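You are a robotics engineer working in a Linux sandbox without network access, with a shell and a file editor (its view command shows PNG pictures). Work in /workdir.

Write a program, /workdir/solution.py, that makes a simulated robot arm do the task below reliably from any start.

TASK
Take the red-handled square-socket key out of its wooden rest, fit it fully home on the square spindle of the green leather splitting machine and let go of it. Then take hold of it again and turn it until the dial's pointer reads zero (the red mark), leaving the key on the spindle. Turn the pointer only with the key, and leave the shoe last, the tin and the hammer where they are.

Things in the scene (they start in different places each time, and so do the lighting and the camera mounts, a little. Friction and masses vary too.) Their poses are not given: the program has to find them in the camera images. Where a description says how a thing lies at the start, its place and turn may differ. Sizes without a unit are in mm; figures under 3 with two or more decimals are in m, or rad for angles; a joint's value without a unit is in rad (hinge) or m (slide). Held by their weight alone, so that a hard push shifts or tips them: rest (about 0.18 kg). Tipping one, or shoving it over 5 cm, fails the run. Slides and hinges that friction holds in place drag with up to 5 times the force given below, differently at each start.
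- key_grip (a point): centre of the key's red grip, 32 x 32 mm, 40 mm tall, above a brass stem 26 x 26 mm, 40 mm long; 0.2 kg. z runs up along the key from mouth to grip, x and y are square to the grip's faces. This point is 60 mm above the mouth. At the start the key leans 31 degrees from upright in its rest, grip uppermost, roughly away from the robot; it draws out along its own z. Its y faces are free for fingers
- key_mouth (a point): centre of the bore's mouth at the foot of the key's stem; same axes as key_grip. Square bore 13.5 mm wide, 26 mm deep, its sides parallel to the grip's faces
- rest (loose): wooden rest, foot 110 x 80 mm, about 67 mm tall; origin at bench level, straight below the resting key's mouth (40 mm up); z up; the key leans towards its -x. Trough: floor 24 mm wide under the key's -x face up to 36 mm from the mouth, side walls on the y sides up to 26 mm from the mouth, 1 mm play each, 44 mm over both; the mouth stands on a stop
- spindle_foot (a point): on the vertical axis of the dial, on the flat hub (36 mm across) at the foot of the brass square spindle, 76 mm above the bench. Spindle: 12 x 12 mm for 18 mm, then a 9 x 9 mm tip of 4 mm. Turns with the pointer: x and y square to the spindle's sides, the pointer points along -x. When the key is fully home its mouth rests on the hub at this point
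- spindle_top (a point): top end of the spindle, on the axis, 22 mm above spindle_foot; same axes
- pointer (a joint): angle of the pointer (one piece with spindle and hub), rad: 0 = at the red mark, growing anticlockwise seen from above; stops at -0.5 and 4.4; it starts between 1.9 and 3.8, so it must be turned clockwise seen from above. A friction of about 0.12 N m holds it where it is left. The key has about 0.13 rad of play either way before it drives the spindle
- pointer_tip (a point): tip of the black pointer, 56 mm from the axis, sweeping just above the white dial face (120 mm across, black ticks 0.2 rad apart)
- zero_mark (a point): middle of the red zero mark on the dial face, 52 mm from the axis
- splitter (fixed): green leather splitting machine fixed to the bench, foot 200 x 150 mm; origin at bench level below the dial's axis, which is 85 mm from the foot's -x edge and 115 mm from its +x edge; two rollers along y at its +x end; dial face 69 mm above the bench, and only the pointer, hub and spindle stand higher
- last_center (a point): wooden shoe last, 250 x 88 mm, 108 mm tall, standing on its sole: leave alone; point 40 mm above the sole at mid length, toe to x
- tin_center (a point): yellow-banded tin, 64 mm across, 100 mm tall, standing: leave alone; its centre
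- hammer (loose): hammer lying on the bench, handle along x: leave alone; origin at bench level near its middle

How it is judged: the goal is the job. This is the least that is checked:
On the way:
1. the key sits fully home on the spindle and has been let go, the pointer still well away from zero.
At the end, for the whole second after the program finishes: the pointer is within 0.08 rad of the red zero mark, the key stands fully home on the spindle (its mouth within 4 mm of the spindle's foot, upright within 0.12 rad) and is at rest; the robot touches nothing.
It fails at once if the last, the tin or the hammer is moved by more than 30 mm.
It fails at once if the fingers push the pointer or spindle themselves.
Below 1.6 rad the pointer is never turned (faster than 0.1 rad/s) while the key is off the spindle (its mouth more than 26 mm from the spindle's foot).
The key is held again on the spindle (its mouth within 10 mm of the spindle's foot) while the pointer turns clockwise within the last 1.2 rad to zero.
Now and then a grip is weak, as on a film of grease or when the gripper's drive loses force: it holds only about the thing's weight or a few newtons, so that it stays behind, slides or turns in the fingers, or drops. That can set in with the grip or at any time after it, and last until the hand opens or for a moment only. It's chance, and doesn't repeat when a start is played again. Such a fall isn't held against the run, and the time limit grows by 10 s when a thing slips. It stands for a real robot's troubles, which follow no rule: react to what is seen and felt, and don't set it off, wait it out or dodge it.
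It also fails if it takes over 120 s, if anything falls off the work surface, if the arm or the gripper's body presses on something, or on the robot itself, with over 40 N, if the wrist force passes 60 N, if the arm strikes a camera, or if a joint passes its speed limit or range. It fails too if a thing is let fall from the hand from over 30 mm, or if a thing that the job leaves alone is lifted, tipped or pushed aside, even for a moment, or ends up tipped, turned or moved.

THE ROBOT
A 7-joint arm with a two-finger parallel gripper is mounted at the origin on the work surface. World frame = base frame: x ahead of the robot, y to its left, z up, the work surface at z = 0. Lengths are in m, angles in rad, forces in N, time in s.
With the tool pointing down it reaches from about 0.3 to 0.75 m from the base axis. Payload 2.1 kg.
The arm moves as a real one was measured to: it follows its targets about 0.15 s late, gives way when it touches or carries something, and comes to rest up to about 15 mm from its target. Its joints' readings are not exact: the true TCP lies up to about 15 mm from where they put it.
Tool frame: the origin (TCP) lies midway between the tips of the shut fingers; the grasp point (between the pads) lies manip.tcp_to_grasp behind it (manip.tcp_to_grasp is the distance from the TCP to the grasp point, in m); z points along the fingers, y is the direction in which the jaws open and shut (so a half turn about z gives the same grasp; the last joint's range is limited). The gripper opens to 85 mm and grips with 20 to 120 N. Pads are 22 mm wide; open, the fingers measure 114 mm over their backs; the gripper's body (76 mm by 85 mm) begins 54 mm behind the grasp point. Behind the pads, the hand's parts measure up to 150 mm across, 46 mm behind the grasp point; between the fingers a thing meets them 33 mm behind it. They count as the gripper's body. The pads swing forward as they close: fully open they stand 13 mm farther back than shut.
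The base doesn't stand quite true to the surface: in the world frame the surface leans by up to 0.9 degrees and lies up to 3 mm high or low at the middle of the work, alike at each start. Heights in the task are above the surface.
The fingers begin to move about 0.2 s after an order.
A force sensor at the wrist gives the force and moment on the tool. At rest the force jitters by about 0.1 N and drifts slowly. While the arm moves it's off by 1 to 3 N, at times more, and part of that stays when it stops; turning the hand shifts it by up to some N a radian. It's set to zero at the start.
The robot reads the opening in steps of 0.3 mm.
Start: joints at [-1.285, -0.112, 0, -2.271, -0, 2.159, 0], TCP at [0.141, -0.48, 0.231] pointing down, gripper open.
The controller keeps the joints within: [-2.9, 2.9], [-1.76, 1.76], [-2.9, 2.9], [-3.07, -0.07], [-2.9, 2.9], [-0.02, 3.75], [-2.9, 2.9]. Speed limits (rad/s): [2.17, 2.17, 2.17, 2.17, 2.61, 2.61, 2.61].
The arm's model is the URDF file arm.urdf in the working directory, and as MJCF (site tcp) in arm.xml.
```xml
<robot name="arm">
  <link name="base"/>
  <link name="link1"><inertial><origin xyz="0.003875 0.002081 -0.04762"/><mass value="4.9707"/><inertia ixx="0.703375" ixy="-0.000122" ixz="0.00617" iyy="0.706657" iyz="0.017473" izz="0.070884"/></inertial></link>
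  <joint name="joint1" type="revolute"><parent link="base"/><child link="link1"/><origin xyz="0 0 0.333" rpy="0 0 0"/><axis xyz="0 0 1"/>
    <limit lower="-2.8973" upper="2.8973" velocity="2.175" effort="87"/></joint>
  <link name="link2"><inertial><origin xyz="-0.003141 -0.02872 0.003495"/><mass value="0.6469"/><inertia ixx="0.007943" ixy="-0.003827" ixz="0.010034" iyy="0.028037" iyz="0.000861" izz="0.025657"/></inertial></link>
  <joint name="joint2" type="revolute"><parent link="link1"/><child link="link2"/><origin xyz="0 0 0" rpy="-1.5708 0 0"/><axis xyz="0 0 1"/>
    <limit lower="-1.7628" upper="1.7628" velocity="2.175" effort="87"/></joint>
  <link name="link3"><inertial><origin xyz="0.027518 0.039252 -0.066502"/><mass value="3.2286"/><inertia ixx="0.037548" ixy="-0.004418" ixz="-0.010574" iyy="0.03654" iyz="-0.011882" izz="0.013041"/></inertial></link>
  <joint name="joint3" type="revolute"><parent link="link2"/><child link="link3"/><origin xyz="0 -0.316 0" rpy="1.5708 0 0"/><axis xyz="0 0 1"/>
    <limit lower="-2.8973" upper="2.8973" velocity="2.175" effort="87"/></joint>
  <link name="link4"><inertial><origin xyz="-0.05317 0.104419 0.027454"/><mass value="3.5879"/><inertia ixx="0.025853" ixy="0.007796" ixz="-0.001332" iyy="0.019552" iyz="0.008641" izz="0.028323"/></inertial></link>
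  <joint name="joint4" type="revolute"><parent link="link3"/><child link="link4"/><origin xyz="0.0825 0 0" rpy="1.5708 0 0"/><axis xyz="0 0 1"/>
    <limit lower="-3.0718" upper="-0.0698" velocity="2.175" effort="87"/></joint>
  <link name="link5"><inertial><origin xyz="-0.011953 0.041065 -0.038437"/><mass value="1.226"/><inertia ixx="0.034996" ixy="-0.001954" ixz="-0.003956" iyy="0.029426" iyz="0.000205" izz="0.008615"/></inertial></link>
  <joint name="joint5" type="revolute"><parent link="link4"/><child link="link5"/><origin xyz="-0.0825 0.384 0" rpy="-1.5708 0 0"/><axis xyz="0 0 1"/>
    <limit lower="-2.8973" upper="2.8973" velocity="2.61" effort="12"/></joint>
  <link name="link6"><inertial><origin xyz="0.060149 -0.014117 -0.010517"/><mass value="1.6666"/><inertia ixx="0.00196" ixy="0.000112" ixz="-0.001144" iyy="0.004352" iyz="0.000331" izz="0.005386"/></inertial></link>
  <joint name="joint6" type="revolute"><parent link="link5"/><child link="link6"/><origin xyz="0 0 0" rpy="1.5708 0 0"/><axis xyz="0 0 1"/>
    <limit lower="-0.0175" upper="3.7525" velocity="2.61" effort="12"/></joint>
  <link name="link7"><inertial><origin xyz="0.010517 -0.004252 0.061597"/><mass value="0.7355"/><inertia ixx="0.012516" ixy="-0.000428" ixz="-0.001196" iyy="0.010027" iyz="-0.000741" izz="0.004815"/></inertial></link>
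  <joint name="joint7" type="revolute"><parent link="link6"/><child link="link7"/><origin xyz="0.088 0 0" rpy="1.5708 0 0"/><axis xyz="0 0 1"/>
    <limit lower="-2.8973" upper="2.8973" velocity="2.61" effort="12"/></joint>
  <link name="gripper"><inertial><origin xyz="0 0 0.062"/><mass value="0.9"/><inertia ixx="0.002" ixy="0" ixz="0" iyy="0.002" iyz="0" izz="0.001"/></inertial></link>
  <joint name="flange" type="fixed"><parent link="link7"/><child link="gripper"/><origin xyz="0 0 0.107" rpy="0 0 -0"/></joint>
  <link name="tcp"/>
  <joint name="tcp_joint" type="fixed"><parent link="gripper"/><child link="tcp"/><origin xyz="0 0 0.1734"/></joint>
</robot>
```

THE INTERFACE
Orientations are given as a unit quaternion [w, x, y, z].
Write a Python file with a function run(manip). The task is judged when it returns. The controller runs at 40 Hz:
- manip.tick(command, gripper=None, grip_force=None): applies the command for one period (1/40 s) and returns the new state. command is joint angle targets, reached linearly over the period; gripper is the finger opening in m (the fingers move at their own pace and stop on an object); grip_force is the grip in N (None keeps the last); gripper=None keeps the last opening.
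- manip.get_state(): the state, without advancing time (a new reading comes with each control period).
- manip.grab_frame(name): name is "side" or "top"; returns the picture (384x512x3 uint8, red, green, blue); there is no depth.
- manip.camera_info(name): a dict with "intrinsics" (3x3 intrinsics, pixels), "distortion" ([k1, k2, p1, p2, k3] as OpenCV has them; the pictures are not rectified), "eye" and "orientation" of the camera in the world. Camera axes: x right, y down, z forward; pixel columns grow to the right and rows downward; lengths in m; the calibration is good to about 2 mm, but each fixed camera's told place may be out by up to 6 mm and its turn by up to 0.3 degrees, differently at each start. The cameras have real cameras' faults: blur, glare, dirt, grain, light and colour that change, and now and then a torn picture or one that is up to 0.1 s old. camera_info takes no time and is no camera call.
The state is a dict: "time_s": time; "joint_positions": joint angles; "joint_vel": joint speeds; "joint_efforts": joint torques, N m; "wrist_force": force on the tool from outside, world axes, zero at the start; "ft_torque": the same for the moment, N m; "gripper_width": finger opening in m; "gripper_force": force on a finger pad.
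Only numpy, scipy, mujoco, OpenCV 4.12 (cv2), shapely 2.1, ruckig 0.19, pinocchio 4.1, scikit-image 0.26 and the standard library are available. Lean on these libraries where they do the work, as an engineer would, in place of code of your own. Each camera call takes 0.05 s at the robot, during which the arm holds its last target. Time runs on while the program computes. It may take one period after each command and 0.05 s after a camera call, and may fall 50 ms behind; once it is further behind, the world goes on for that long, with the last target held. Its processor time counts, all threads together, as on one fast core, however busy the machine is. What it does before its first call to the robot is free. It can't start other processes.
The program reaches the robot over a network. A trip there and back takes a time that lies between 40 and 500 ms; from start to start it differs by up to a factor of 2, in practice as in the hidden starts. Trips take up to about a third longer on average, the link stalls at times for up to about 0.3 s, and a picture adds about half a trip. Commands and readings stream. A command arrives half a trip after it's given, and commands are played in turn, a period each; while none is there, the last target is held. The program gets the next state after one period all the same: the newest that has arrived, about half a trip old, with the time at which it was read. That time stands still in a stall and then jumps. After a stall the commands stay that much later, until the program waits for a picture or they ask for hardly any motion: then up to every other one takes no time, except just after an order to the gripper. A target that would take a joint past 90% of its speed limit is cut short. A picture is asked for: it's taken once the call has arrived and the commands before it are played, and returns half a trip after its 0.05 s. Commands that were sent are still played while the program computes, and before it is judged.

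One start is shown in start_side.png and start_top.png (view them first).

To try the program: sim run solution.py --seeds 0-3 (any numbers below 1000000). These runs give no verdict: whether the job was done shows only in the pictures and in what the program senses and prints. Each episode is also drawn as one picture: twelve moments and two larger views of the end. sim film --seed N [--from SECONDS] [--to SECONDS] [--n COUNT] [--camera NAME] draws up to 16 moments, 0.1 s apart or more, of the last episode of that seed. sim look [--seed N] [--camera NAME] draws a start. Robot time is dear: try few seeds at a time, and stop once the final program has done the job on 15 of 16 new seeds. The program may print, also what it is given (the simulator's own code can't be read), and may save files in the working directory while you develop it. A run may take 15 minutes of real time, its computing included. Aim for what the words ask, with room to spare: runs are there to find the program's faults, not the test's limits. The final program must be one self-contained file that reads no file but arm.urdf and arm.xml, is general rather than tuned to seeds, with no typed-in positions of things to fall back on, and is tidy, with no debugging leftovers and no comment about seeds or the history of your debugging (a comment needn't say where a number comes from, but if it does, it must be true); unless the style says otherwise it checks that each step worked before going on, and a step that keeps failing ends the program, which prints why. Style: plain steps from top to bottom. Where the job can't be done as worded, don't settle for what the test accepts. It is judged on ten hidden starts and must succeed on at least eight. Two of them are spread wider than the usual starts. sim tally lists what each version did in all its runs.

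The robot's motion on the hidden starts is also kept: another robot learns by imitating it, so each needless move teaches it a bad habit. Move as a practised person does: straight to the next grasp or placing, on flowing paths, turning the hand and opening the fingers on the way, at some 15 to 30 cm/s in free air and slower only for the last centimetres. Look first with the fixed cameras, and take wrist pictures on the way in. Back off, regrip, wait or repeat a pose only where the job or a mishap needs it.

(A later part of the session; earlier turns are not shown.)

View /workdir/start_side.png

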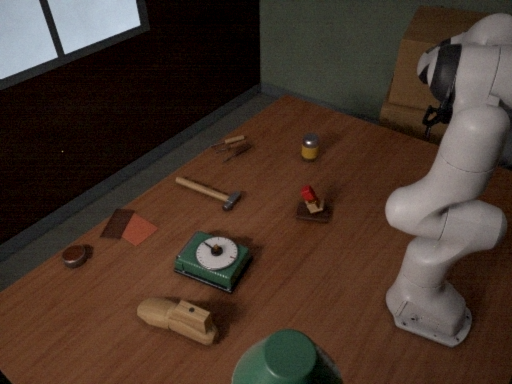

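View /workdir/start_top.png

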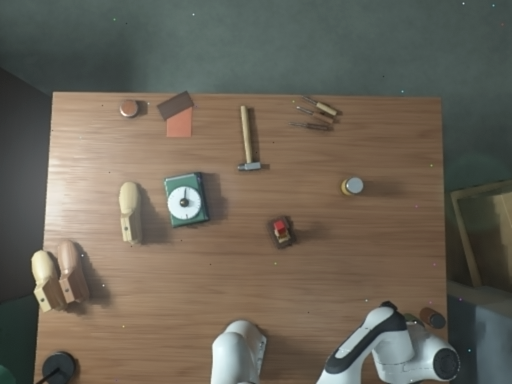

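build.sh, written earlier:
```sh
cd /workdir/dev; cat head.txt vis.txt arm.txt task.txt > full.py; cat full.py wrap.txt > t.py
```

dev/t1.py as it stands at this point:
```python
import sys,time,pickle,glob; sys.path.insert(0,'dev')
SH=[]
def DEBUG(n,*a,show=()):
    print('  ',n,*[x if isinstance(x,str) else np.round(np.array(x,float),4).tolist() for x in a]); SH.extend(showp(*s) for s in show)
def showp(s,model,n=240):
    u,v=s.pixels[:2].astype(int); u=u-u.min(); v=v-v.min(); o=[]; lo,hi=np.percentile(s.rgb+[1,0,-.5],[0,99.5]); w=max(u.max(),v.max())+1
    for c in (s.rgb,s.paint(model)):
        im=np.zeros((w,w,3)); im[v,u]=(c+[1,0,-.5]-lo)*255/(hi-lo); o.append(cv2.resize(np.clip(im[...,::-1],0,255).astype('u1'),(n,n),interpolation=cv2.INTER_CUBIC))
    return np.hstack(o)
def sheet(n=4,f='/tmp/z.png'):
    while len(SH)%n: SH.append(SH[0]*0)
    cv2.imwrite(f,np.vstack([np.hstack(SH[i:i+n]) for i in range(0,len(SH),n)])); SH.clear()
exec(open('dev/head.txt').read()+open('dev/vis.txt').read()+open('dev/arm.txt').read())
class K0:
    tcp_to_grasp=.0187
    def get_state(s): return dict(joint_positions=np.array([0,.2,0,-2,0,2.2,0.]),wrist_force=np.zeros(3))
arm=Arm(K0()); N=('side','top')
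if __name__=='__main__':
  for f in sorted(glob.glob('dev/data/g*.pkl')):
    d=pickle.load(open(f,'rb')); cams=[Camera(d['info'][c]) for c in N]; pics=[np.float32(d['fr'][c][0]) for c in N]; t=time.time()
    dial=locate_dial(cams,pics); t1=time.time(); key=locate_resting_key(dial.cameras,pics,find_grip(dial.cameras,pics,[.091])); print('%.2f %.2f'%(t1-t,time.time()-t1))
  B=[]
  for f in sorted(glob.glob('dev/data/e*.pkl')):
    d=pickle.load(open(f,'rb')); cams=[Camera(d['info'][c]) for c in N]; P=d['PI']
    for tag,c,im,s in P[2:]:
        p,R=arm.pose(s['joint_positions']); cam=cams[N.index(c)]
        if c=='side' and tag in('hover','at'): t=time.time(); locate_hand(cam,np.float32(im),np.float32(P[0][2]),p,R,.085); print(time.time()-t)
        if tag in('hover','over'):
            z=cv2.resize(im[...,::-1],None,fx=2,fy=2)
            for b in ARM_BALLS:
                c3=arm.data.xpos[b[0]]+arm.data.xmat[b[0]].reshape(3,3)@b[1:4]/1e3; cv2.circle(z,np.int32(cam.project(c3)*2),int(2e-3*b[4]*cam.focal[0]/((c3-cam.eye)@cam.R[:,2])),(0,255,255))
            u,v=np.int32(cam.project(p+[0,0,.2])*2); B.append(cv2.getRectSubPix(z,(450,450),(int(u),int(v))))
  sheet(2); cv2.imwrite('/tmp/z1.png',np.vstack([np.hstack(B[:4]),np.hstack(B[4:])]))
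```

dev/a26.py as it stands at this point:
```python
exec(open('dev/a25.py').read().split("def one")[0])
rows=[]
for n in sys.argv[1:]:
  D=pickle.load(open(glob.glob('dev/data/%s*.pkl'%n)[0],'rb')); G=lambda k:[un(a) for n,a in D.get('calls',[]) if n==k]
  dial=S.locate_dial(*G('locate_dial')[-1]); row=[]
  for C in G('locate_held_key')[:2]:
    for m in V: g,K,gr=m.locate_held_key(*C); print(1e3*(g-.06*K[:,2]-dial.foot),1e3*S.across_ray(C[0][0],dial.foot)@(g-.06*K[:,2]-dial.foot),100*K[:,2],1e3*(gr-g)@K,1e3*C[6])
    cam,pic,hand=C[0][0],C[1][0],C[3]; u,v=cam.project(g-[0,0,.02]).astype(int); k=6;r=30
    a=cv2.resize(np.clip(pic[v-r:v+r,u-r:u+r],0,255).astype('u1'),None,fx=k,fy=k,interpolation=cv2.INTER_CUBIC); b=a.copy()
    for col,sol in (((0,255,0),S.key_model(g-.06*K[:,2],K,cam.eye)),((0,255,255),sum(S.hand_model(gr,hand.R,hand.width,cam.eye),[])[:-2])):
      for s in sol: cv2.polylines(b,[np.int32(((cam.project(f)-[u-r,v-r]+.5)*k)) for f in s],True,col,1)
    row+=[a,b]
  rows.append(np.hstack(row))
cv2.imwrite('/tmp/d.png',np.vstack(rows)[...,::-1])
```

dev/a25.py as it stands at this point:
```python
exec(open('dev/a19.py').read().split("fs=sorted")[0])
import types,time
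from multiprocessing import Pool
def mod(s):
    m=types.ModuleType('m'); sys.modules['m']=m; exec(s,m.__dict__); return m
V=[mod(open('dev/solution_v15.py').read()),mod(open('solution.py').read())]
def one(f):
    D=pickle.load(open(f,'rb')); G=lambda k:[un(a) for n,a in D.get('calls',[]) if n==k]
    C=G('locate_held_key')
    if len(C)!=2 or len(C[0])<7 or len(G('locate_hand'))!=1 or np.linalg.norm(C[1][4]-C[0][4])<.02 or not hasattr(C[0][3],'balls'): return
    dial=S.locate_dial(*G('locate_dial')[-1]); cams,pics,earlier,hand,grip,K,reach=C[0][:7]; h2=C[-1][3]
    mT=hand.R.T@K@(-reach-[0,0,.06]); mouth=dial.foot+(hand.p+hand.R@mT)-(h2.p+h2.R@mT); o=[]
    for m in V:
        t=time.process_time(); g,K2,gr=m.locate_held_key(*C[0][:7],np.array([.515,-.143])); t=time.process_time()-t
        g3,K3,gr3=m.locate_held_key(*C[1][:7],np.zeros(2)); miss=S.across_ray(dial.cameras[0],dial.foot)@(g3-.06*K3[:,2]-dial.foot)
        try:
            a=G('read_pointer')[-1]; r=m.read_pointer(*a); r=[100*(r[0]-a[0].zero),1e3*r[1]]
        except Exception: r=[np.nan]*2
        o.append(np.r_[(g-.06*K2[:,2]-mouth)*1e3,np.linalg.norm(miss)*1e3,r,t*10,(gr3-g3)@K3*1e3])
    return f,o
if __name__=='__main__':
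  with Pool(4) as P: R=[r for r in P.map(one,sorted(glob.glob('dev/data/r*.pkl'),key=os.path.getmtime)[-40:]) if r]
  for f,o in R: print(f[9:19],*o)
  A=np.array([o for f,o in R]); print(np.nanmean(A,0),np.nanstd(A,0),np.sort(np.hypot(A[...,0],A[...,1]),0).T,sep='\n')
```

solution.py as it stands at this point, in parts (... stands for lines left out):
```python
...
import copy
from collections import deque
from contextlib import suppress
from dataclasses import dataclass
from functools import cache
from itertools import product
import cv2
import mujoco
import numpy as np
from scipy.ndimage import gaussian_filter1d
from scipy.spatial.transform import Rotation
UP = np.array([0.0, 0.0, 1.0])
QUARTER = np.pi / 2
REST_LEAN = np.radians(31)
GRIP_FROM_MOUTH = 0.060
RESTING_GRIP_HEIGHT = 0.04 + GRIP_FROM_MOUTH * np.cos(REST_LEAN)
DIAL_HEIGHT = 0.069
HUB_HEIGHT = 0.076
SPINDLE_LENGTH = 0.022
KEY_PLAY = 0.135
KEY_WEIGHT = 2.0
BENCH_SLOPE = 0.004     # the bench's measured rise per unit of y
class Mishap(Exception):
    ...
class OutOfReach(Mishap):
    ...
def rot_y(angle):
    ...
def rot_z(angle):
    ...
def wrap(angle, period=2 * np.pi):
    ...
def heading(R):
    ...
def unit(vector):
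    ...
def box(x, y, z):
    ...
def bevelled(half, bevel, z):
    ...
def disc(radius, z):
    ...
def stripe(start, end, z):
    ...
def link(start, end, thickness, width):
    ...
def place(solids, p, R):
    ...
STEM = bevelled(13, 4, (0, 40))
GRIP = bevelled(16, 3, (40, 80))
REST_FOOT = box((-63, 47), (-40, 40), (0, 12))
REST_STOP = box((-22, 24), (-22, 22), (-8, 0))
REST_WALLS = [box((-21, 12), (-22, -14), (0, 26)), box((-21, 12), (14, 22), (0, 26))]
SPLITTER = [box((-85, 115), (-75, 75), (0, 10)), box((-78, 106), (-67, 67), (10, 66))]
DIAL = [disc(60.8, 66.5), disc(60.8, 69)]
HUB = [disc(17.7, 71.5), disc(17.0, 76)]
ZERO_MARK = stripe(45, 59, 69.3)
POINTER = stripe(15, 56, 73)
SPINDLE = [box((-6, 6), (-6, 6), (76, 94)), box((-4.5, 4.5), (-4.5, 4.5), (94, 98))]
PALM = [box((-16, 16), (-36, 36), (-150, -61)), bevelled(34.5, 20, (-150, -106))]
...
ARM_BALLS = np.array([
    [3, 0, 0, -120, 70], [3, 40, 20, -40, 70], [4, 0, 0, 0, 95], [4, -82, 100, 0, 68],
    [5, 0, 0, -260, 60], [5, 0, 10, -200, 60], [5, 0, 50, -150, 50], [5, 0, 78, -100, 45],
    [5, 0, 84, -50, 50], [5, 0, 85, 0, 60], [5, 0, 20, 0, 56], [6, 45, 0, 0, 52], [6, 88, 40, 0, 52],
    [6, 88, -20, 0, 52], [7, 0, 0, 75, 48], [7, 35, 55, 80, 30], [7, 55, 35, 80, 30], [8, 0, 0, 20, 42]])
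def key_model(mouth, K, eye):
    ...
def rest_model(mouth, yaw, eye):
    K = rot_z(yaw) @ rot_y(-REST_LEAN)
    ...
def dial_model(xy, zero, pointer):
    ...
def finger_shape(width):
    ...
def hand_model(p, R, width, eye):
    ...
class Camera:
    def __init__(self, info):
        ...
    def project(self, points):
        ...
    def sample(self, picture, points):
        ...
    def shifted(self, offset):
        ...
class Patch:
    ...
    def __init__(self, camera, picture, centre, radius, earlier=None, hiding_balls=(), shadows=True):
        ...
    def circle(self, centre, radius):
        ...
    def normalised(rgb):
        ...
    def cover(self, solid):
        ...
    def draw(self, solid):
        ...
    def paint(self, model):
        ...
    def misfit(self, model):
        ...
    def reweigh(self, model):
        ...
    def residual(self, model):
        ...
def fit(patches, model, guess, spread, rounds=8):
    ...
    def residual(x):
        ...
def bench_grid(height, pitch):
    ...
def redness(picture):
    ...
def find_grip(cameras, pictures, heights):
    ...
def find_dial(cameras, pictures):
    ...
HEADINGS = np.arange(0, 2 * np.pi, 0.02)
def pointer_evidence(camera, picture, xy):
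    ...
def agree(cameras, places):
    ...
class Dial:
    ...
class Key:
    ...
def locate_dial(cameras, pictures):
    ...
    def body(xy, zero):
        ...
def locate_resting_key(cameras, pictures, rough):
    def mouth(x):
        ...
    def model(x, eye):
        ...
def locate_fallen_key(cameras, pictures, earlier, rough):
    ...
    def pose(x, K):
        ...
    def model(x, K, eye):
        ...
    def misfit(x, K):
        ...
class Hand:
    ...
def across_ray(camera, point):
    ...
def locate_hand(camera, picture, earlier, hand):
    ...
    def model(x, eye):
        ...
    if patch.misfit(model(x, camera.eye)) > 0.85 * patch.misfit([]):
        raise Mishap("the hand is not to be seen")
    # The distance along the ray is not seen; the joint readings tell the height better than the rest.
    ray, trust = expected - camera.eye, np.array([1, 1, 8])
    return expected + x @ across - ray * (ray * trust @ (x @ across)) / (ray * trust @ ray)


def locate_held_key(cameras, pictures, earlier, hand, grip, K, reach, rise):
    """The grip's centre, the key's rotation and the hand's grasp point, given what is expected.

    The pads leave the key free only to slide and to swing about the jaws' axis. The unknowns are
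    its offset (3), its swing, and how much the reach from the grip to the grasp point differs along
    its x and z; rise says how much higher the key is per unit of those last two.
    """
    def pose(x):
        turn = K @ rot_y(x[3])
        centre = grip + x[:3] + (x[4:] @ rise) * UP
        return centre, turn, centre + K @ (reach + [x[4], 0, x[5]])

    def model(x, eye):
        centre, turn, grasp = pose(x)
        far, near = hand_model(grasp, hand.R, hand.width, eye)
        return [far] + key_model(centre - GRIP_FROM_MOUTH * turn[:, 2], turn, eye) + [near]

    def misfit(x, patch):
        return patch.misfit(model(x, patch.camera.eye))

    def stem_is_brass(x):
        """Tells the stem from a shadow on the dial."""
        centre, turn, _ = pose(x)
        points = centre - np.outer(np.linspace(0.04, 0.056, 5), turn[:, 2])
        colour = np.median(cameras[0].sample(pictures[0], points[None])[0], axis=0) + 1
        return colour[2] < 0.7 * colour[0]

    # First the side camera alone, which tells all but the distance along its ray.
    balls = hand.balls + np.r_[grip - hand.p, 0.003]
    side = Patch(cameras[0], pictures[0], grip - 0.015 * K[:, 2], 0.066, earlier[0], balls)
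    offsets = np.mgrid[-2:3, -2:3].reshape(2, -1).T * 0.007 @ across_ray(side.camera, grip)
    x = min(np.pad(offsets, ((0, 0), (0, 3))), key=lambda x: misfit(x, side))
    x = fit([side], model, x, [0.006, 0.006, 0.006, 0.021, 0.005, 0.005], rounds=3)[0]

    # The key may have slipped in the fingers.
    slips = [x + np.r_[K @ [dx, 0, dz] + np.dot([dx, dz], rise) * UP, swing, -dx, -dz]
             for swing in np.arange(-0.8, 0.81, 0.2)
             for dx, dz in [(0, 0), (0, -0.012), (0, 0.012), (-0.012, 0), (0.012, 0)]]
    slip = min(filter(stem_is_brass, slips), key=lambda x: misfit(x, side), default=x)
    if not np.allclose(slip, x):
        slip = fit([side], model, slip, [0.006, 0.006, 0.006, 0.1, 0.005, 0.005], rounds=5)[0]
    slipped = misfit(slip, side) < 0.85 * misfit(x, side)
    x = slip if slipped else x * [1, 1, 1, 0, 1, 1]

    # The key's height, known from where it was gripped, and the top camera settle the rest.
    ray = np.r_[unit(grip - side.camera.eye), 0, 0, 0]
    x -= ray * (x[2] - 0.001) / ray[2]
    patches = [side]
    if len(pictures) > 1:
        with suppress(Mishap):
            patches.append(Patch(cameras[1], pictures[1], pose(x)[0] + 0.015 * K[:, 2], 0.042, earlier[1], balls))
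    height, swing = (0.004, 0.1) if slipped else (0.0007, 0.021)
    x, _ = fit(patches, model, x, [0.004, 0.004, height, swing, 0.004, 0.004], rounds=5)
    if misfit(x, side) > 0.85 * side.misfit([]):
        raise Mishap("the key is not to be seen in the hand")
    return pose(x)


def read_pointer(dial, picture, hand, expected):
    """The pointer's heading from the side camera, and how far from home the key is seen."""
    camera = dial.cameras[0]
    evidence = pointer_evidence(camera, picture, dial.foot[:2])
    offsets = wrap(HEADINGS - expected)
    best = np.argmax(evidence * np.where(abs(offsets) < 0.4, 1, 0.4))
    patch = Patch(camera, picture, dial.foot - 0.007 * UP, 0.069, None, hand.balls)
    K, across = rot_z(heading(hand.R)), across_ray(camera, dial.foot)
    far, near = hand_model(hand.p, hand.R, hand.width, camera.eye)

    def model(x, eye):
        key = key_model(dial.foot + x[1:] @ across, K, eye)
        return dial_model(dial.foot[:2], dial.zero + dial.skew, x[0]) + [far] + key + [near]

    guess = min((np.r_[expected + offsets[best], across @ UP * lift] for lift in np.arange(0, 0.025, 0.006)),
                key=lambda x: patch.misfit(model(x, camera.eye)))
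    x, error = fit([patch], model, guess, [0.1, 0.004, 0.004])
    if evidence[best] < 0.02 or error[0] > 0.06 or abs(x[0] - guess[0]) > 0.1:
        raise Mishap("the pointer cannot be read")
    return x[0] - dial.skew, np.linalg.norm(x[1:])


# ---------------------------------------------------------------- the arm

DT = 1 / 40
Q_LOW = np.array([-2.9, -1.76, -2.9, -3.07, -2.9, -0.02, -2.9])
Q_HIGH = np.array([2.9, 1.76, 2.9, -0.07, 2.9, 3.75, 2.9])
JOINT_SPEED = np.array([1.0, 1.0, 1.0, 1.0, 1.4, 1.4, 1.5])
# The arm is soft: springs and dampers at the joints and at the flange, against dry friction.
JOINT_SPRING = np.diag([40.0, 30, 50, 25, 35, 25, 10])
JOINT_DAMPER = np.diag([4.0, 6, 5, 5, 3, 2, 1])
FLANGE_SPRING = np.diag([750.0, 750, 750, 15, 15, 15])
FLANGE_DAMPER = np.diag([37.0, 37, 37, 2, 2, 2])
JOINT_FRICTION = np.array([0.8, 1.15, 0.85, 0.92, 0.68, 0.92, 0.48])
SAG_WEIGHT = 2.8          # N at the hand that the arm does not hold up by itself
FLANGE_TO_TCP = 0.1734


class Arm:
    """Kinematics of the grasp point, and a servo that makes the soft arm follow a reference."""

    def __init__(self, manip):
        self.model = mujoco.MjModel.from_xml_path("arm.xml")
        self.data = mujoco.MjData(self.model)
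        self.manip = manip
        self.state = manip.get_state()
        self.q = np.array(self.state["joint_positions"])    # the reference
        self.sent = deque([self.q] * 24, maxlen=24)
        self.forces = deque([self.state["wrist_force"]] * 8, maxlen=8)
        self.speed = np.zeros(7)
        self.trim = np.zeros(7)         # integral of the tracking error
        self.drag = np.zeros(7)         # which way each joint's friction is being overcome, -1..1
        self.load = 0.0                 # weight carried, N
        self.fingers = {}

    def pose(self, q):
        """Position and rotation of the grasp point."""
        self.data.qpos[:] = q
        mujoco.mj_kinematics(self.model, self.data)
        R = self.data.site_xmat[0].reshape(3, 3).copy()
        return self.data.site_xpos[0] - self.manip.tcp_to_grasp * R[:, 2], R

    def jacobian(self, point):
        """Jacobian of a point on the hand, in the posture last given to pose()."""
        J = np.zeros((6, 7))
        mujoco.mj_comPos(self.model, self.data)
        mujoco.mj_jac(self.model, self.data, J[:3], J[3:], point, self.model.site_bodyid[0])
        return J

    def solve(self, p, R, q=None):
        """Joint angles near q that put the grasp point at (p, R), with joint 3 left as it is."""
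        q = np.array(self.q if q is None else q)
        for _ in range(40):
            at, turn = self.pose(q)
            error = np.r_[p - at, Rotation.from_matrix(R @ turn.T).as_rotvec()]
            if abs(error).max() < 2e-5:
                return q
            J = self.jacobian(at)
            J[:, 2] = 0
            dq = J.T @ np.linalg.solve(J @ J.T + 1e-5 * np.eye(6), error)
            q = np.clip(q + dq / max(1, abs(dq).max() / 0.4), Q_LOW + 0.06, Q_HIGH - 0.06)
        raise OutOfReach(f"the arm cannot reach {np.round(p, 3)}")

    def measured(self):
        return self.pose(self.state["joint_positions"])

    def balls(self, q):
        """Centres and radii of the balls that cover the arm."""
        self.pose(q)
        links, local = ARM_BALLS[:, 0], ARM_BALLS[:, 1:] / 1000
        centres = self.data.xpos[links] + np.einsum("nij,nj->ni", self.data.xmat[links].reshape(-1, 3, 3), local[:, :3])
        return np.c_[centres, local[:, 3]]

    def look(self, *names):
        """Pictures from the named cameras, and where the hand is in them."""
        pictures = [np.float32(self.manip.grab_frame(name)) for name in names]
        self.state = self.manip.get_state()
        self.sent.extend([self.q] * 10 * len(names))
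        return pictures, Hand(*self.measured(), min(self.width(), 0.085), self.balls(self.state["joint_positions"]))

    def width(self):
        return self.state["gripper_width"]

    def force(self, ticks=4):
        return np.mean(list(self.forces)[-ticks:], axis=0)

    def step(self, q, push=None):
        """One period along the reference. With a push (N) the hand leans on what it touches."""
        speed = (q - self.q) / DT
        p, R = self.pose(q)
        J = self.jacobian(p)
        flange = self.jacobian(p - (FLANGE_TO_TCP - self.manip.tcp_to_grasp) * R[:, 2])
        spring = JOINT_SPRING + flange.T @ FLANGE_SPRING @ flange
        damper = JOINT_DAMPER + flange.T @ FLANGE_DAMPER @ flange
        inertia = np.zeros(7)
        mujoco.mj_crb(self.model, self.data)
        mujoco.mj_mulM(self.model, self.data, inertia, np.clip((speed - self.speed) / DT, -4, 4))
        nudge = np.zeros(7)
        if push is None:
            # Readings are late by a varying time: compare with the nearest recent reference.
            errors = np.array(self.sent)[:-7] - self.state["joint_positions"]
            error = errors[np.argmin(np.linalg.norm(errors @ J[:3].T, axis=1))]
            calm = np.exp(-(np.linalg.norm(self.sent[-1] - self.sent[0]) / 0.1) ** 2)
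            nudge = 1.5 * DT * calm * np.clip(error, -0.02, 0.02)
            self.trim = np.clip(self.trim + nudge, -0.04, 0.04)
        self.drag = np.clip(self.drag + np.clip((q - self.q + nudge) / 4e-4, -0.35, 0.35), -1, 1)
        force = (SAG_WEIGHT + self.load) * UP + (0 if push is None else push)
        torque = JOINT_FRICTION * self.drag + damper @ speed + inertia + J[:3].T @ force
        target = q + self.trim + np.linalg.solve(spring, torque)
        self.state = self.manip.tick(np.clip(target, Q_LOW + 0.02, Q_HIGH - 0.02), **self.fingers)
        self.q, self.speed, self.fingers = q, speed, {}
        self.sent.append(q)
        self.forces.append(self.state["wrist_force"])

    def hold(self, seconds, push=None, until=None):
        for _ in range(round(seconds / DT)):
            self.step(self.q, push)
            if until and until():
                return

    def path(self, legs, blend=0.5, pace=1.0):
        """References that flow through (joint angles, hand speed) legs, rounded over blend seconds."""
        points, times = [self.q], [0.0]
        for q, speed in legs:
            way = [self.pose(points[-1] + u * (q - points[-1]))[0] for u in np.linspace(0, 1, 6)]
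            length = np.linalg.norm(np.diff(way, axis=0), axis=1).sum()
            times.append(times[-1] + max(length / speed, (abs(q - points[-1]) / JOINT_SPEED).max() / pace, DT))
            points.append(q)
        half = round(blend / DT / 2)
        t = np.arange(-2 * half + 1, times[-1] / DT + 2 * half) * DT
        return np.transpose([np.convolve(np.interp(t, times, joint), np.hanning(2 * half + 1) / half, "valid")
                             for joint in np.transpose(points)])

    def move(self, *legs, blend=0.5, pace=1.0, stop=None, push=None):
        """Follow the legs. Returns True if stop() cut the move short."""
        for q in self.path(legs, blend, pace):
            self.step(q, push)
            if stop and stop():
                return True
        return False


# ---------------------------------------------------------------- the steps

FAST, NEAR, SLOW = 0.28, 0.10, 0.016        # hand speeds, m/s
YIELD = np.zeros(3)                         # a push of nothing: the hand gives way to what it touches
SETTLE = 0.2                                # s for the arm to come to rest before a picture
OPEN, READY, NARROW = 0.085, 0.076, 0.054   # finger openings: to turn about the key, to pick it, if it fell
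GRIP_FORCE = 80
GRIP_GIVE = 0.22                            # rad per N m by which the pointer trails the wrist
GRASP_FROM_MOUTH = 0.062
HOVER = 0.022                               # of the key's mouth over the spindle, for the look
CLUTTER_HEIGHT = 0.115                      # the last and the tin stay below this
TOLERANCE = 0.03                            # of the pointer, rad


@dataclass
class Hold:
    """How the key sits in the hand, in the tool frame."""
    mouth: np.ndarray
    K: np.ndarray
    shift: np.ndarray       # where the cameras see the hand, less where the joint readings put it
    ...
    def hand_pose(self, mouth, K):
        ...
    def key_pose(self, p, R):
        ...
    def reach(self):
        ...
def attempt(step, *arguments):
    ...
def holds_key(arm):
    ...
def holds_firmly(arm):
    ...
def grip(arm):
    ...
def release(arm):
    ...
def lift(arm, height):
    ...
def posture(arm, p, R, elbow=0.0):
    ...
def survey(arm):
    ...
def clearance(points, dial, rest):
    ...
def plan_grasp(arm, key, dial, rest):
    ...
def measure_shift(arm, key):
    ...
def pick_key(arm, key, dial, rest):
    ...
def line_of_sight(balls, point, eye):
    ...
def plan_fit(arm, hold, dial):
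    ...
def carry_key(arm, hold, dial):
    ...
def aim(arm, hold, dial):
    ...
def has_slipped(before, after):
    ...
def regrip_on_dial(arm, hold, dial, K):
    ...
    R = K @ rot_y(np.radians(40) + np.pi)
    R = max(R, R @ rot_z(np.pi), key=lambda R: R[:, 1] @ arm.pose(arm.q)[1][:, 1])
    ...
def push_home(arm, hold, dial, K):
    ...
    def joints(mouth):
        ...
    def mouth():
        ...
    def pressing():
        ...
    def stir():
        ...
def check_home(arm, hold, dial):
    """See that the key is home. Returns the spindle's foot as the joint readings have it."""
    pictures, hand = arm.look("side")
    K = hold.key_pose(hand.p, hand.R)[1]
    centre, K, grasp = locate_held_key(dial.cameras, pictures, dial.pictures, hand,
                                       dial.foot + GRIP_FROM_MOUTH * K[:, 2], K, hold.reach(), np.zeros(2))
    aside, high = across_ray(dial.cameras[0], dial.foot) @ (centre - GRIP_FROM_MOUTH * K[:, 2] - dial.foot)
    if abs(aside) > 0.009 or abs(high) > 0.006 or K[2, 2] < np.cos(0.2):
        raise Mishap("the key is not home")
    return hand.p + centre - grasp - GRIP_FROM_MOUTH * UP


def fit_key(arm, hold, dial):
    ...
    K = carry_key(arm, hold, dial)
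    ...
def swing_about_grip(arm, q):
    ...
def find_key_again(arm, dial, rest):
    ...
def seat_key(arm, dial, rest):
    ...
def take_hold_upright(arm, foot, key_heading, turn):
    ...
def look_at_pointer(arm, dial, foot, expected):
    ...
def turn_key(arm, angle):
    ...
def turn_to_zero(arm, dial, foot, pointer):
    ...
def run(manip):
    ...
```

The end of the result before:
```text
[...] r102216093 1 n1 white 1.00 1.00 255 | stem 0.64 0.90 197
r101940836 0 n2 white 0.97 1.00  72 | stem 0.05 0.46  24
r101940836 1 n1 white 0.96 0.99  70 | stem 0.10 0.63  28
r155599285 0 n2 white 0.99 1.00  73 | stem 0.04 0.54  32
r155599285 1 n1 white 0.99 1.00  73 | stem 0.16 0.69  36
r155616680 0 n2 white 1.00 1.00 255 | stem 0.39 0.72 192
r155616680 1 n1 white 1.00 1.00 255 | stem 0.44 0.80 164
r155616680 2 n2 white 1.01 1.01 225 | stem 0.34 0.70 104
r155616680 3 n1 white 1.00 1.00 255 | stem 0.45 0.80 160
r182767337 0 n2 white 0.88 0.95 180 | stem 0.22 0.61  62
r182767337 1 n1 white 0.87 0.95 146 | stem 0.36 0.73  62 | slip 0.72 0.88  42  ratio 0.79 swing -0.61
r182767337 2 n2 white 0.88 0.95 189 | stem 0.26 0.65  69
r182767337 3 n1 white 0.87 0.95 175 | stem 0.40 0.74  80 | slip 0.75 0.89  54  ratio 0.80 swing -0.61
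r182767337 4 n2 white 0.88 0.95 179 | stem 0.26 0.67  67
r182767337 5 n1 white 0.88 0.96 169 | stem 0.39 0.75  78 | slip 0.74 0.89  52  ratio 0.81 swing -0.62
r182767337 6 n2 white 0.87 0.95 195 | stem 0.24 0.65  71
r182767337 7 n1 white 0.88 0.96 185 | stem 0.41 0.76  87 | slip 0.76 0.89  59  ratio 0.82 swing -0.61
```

```bash
cd /workdir && python - <<'E'
def edit(f,*pairs):
    s=open(f).read()
    for a,b in pairs:
        assert s.count(a)==1,a; s=s.replace(a,b)
    open(f,'w').write(s)
edit('dev/vis.txt',('''    def stem_is_brass(x):
        """Tells the stem from a shadow on the dial."""
        centre, turn, _ = pose(x)
        points = centre - np.outer(np.linspace(0.04, 0.056, 5), turn[:, 2])
        colour = np.median(cameras[0].sample(pictures[0], points[None])[0], axis=0) + 1
        return colour[2] < 0.7 * colour[0]
''','''    def paleness(x):
        """Blue over red where the stem would be: in any light it is lower on brass than in a shadow on the dial."""
        centre, turn, _ = pose(x)
        along = centre - np.outer(np.linspace(0.04, 0.056, 5), turn[:, 2])
        aside = np.outer(np.linspace(-0.009, 0.009, 5), across_ray(cameras[0], centre)[0])
        colours = cameras[0].sample(pictures[0], along[:, None] + aside) + 1
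        return np.median(colours[..., 2] / colours[..., 0])
'''),
("    slip = min(filter(stem_is_brass, slips), key","    palest = paleness(x) + 0.15\n    slip = min((s for s in slips if paleness(s) < palest), key"),
("    slipped = misfit(slip, side) < 0.85 * misfit(x, side)","    slipped = misfit(slip, side) < 0.85 * misfit(x, side) and paleness(slip) < palest"),
("stem_is_brass(x))","paleness(x))"))
E
sh dev/build.sh; awk 'length>120{print FILENAME": "FNR}' solution.py
cat > dev/a28.py <<'E'
exec(open('dev/a25.py').read().split("V=[")[0])
def one(f):
    D=pickle.load(open(f,'rb')); o=[]
    for i,C in enumerate([un(a) for n,a in D.get('calls',[]) if n=='locate_held_key']):
        if len(C)<7 or not hasattr(C[3],'balls'): continue
        if len(C)==7: C.append(np.zeros(2))
        try: g,K,gr=S.locate_held_key(*C[:8])
        except Exception as e: o.append(repr(e)); continue
        sw=S.Rotation.from_matrix(K.T@C[5]).magnitude()
        o.append('aim sw %.2f'%sw if len(C[1])==2 else 'home %s sw %.2f'%(1e3*S.across_ray(C[0][0],g)@(g-.06*K[:,2]-C[4]+.06*C[5][:,2]),sw))
    return f[9:19]+' '+'; '.join(o)
if __name__=='__main__':
  with Pool(4) as P: print(*P.map(one,sorted(glob.glob('dev/data/r*.pkl'),key=os.path.getmtime)[-39:]),sep='\n')
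E
OMP_NUM_THREADS=1 python dev/a28.py
```

```text
r840730762 aim sw 0.04; home [1.9 1. ] sw 0.03
r840731008 aim sw 0.03; home [0.3 0.4] sw 0.00
r852425514 aim sw 0.01; home [-0.2  1.7] sw 0.03
r852425754 aim sw 0.04; home [-1.4  1.2] sw 0.01
r852427348 aim sw 0.02; home [0.8 0.6] sw 0.03
r852438286 aim sw 0.01; home [-0.9  0.2] sw 0.03
r897212169 aim sw 0.01; home [0.3 1.1] sw 0.03
r897300813 aim sw 0.04; home [0.3 1.4] sw 0.02
r897298774 aim sw 0.03; home [-1.3  1.5] sw 0.01
r897307779 aim sw 0.05; home [-0.4 -0. ] sw 0.03; aim sw 0.03; home [0.6 0.3] sw 0.04; aim sw 0.04; home [0.1 0.3] sw 0.03; aim sw 0.03; home [-0.2  0. ] sw 0.03
r903053497 aim sw 0.01; aim sw 0.01; aim sw 0.01
r902699764 
r934253165 aim sw 0.03; home [-0.8  1.8] sw 0.01
r934229817 aim sw 0.02; home [-0.6  3.5] sw 0.02
r934220522 aim sw 0.02; home [0.4 1.2] sw 0.03
r934162388 aim sw 0.01; home [-0.4  0.7] sw 0.03
r940673225 aim sw 0.02; home [0.8 2.3] sw 0.03
r939920099 aim sw 0.00; home [-0.  13.7] sw 0.01; aim sw 0.01; home [0.5 0.4] sw 0.00
r967951367 aim sw 0.03; home [-0.5  0.9] sw 0.00
r977658850 aim sw 0.03; home [-0.3  2. ] sw 0.01
r984012940 aim sw 0.44; aim sw 0.02; home [0.4 0.7] sw 0.01
r991532069 
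r97944466. 
r97920291. 
r96479202. aim sw 0.04; home [0.5 0.4] sw 0.04
r192349319 aim sw 0.01; home [1.1 0.8] sw 0.01
r968530449 aim sw 0.04; home [-0.2  2.9] sw 0.01
r968539070 aim sw 0.04; home [-0.5  3.5] sw 0.00
r968423714 aim sw 0.05; home [1.6 1.6] sw 0.02
r968209102 aim sw 0.03; home [0.3 2.1] sw 0.04
r102216093 aim sw 0.02; home [-0.2  0.2] sw 0.02
r101940836 aim sw 0.04; home [1.2 2. ] sw 0.02
r155599285 aim sw 0.06; home [1.7 4.2] sw 0.02
r155616680 aim sw 0.04; home [6.  1.7] sw 0.01; aim sw 0.03; home [5.8 1.1] sw 0.01
r182767337 aim sw 0.04; home [-0.6  1.1] sw 0.01; aim sw 0.01; home [-0.7  1.3] sw 0.01; aim sw 0.00; home [-0.7  1.2] sw 0.01; aim sw 0.00; home [-0.5  1.4] sw 0.01
```

```bash
cd /workdir && sed -i 's/abs(high) > 0.006/abs(high) > 0.008/' dev/task.txt && sh dev/build.sh && sim run solution.py --seeds 202,210-213 | grep -v printed
```

```text
seed 202: stopped at 17.97 s: the arm or the gripper's body pressed on something with over 40 N (gripper body on key_c5) (17.97 s, 0.61 s of it while the program computed)
  peaks (forces smoothed over 0.04 s; joint_speed as a share of its limit): {'wrist_N': 18.86, 'joint_speed': 0.4}
    the key is loose in the fingers: taking a fresh grip
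    grip again: no firm grip, with the fingers 39 mm apart
    grip again: no firm grip, with the fingers 40 mm apart
seed 210: ran (26.39 s, 0.88 s of it while the program computed)
  peaks (forces smoothed over 0.04 s; joint_speed as a share of its limit): {'wrist_N': 9.88, 'joint_speed': 0.61}
    Done: the key is on the spindle and the pointer reads -0.021 rad.
seed 211: ran (25.2 s, 0.87 s of it while the program computed)
  peaks (forces smoothed over 0.04 s; joint_speed as a share of its limit): {'wrist_N': 13.24, 'joint_speed': 0.59}
    Done: the key is on the spindle and the pointer reads +0.027 rad.
seed 212: ran (24.1 s, 1.2 s of it while the program computed)
  peaks (forces smoothed over 0.04 s; joint_speed as a share of its limit): {'wrist_N': 9.48, 'joint_speed': 0.61}
    Done: the key is on the spindle and the pointer reads +0.026 rad.
seed 213: ran (27.89 s, 0.88 s of it while the program computed)
  peaks (forces smoothed over 0.04 s; joint_speed as a share of its limit): {'wrist_N': 7.96, 'joint_speed': 0.61}
    Done: the key is on the spindle and the pointer reads +0.015 rad.
seed 202 drawn, picture: /workdir/pics/film_98_202.png
seed 210 drawn, picture: /workdir/pics/film_98_210.png
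seed 211 drawn, picture: /workdir/pics/film_98_211.png
seed 212 drawn, picture: /workdir/pics/film_98_212.png
seed 213 drawn, picture: /workdir/pics/film_98_213.png
5 run
```

```bash
cd /workdir && cat > dev/crop.py <<'E'
import cv2,glob,os,sys,numpy as np
f=max(glob.glob('pics/part*'),key=os.path.getmtime); im=cv2.imread(f); y0,y1,x0,x1=map(float,sys.argv[1:])
h,w=im.shape[0]//4,im.shape[1]//4
T=[cv2.resize(im[i*h+int(y0*h):i*h+int(y1*h),j*w+int(x0*w):j*w+int(x1*w)],(384,324),interpolation=cv2.INTER_CUBIC) for i in range(4) for j in range(4)]
cv2.imwrite('/tmp/d.png',np.vstack([np.hstack(T[i*4:i*4+4]) for i in range(4)]))
E
sim film --seed 202 --from 6.7 --to 17.95 --n 16 --camera side; python dev/crop.py .42 .78 .31 .63; python -c "
import cv2,numpy as np
e=cv2.imread('pics/film_98_202.png'); cv2.imwrite('/tmp/e.png',np.hstack([cv2.resize(e[y:y+130,x:x+130],None,fx=6,fy=6,interpolation=cv2.INTER_CUBIC) for y,x in((890,790),(850,150))]))"
```

View /tmp/d.png

View /tmp/e.png

```text
picture: /workdir/pics/part_2_202.png
```

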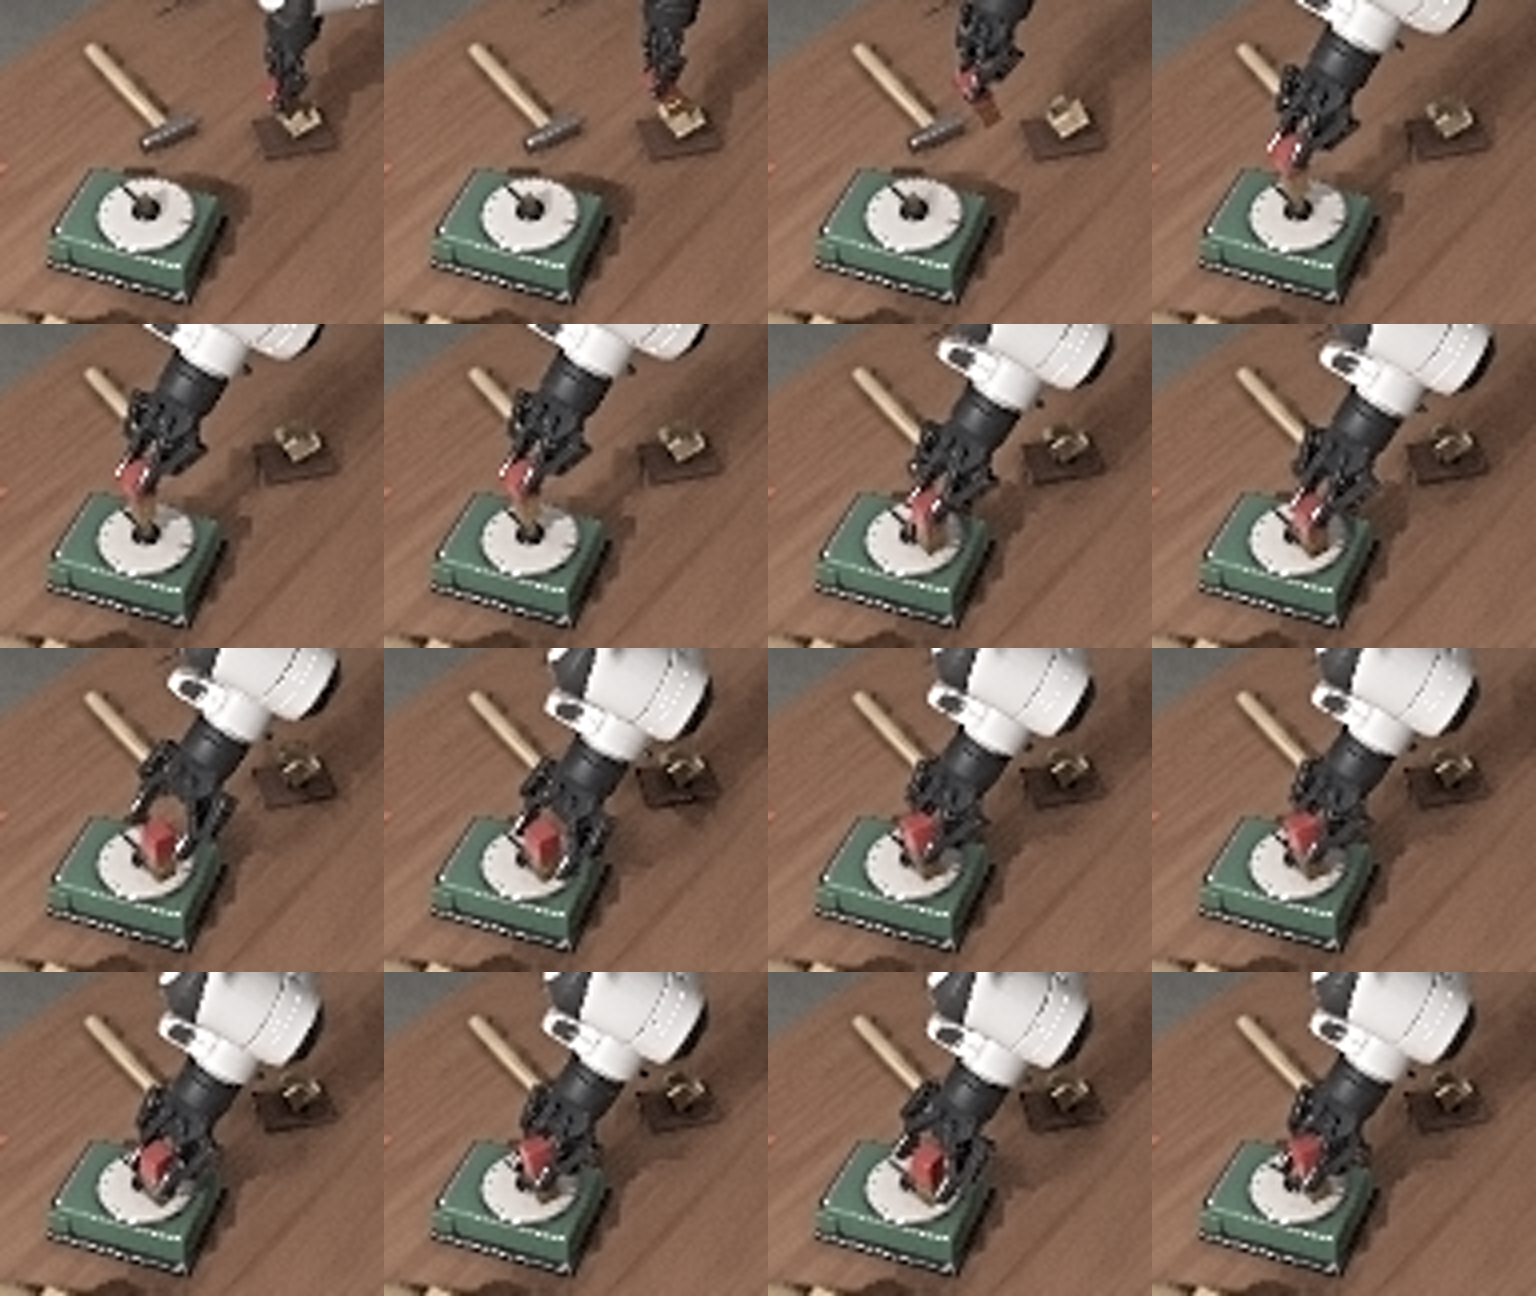

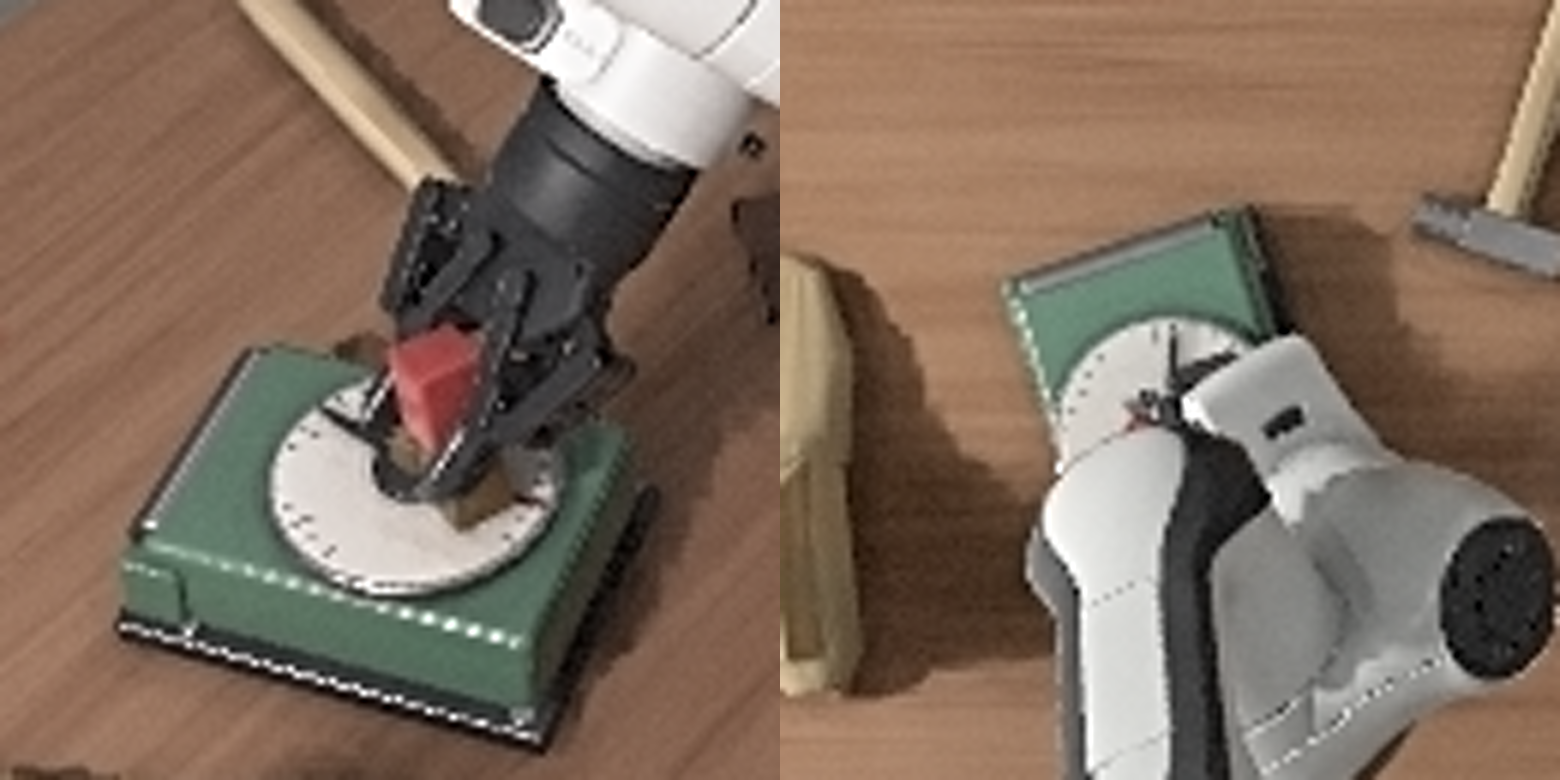

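```bash
cd /workdir && cat dev/inj.txt; cat > dev/a29.py <<'E'
exec(open('dev/a25.py').read().split("V=[")[0])
def one(f):
    D=pickle.load(open(f,'rb')); o=[]
    for i,C in enumerate([un(a) for n,a in D.get('calls',[]) if n=='locate_held_key'][:1]):
        if len(C)<8 or not hasattr(C[3],'balls'): continue
        g,K,gr=S.locate_held_key(*C[:8]); L=D['L']; w=[s['gripper_force'] for t,q,s,r in L if t=='carry_key']
        return np.r_[(1e3*((gr-g)@K-C[6]))[::2],1e3*C[6][::2],1e3*(g-C[4]),min(w),C[7]*10]
if __name__=='__main__':
  with Pool(4) as P: A=np.array([r for r in P.map(one,sorted(glob.glob('dev/data/r*.pkl'),key=os.path.getmtime)[-39:]) if r is not None])
  print(A,A.mean(0),A.std(0),sep='\n')
E
OMP_NUM_THREADS=1 python dev/a29.py; grep -n "def locate_held_key" -A62 dev/vis.txt
```

```text
_cnt={}
def _inject(s,tag,k):
    _cnt[tag]=n=_cnt.get(tag,0)+1
    if MODE[0]=='drop' and tag=='carry_key' and n==MODE[1]: print('INJECT drop'); return dict(gripper=.042)
    if MODE[0]=='turn' and tag=='turn_key' and n==MODE[1]: print('INJECT turn'); return dict(gripper=.05)
    return k
if MODE[0]=='swing':
    _pg=plan_grasp; _pk=pick_key
    def plan_grasp(arm,key,dial,rest):
        K,p,R,q=_pg(arm,key,dial,rest); return K@rot_y(MODE[1]),p,R,q
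    def pick_key(arm,key,dial,rest):
        h=_pk(arm,key,dial,rest); print('INJECT swing'); return h
[[  5.5   0.6  -0.4   3.6   1.6   1.9   3.9  78.8   5.2  -1.4]
 [ -3.5  11.6  -1.2   3.3   0.6  -3.2  -2.5  18.2   5.2  -1.4]
 [  3.2   1.8   0.2   2.9   5.8   6.7   2.8  78.9   5.2  -1.4]
 [  1.2   5.9  -0.7   3.2  -3.8  -1.9  -2.9  13.4   5.2  -1.4]
 [  3.2  -1.2   0.    3.    8.    5.2   2.8  78.6   5.2  -1.4]
 [  4.2   0.5  -0.6   3.    9.    3.    3.8  77.6   5.2  -1.4]
 [  2.7  -0.4  -0.    3.6  -1.   11.2   1.7   0.    5.2  -1.4]
 [  8.9  -2.   -0.3   3.3   0.1   1.9   6.1  78.8   5.2  -1.4]
 [  8.5  -2.1  -2.6   3.9  -3.3  21.4   4.6  78.1   1.4  -0.1]
 [  5.   -1.6   8.2   7.7   2.8   2.6   7.9   0.   10.  -10. ]
 [  2.    0.4  -0.5   2.4  -1.3   1.2   2.6   0.    0.5  -0. ]
 [  4.8   0.2  -0.8   3.4   2.9   9.2   3.8  78.9   5.2  -1.4]
 [  7.5   1.8  -0.2   2.7   1.5  -1.6   4.6  78.8   5.2  -1.4]
 [  3.   -1.3  -1.1   3.1   6.8   7.4   1.9  78.5   5.2  -1.4]
 [  1.9   1.2  -0.    2.8   2.1  -2.    2.    0.    5.2  -1.4]
 [  5.3  -4.   -0.4   4.4  -4.1   8.6   4.2  76.8   5.2  -1.4]
 [  0.1  -0.2  -0.4   3.2   3.9   5.4   0.2  78.7   5.2  -1.4]
 [  1.8   2.3   9.5   5.2   4.2  -0.    1.5   0.   10.  -10. ]
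 [  3.6   1.7   8.4   8.    8.5   1.4   3.9   0.   10.  -10. ]
 [  4.1   3.3  -0.4   2.9  -0.5  -0.3   2.5  78.9   5.2  -1.4]]
[ 3.6  0.9  0.8  3.8  2.2  3.9  2.8 48.7  5.5 -2.6]
[ 2.8  3.2  3.4  1.5  3.9  5.7  2.5 36.8  2.3  3.1]
430:def locate_held_key(cameras, pictures, earlier, hand, grip, K, reach, rise):
431-    """The grip's centre, the key's rotation and the hand's grasp point, given what is expected.
432-
433-    The pads leave the key free only to slide and to swing about the jaws' axis. The unknowns are
434-    its offset (3), its swing, and how much the reach from the grip to the grasp point differs along
435-    its x and z; rise says how much higher the key is per unit of those last two.
436-    """
437-    def pose(x):
438-        turn = K @ rot_y(x[3])
439-        centre = grip + x[:3] + (x[4:] @ rise) * UP
440-        return centre, turn, centre + K @ (reach + [x[4], 0, x[5]])
441-
442-    def model(x, eye):
443-        centre, turn, grasp = pose(x)
444-        far, near = hand_model(grasp, hand.R, hand.width, eye)
445-        return [far] + key_model(centre - GRIP_FROM_MOUTH * turn[:, 2], turn, eye) + [near]
446-
447-    def misfit(x, patch):
448-        return patch.misfit(model(x, patch.camera.eye))
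449-
450-    def paleness(x):
451-        """Blue over red where the stem would be: in any light it is lower on brass than in a shadow on the dial."""
452-        centre, turn, _ = pose(x)
453-        along = centre - np.outer(np.linspace(0.04, 0.056, 5), turn[:, 2])
454-        aside = np.outer(np.linspace(-0.009, 0.009, 5), across_ray(cameras[0], centre)[0])
455-        colours = cameras[0].sample(pictures[0], along[:, None] + aside) + 1
456-        return np.median(colours[..., 2] / colours[..., 0])
457-
458-    # First the side camera alone, which tells all but the distance along its ray.
459-    balls = hand.balls + np.r_[grip - hand.p, 0.003]
460-    side = Patch(cameras[0], pictures[0], grip - 0.015 * K[:, 2], 0.066, earlier[0], balls)
461-    offsets = np.mgrid[-2:3, -2:3].reshape(2, -1).T * 0.007 @ across_ray(side.camera, grip)
462-    x = min(np.pad(offsets, ((0, 0), (0, 3))), key=lambda x: misfit(x, side))
463-    x = fit([side], model, x, [0.006, 0.006, 0.006, 0.021, 0.005, 0.005], rounds=3)[0]
464-
465-    # The key may have slipped in the fingers.
466-    slips = [x + np.r_[K @ [dx, 0, dz] + np.dot([dx, dz], rise) * UP, swing, -dx, -dz]
467-             for swing in np.arange(-0.8, 0.81, 0.2)
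468-             for dx, dz in [(0, 0), (0, -0.012), (0, 0.012), (-0.012, 0), (0.012, 0)]]
469-    palest = paleness(x) + 0.15
470-    slip = min((s for s in slips if paleness(s) < palest), key=lambda x: misfit(x, side), default=x)
471-    if not np.allclose(slip, x):
472-        slip = fit([side], model, slip, [0.006, 0.006, 0.006, 0.1, 0.005, 0.005], rounds=5)[0]
473-    DEBUG('slip?', slip - x, misfit(slip, side) / misfit(x, side), paleness(x))
474-    slipped = misfit(slip, side) < 0.85 * misfit(x, side) and paleness(slip) < palest
475-    x = slip if slipped else x * [1, 1, 1, 0, 1, 1]
476-
477-    # The key's height, known from where it was gripped, and the top camera settle the rest.
478-    ray = np.r_[unit(grip - side.camera.eye), 0, 0, 0]
479-    x -= ray * (x[2] - 0.001) / ray[2]
480-    patches = [side]
481-    if len(pictures) > 1:
482-        with suppress(Mishap):
483-            patches.append(Patch(cameras[1], pictures[1], pose(x)[0] + 0.015 * K[:, 2], 0.042, earlier[1], balls))
484-    height, swing = (0.004, 0.1) if slipped else (0.0007, 0.021)
485-    x, _ = fit(patches, model, x, [0.004, 0.004, height, swing, 0.004, 0.004], rounds=5)
486-    DEBUG('held', x, [misfit(x, p) for p in patches], side.misfit([]), [p.size for p in patches], show=[(p, model(x, p.camera.eye)) for p in patches])
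487-    if misfit(x, side) > 0.85 * side.misfit([]):
488-        raise Mishap("the key is not to be seen in the hand")
489-    return pose(x)
490-
491-
492-def read_pointer(dial, picture, hand, expected):
```

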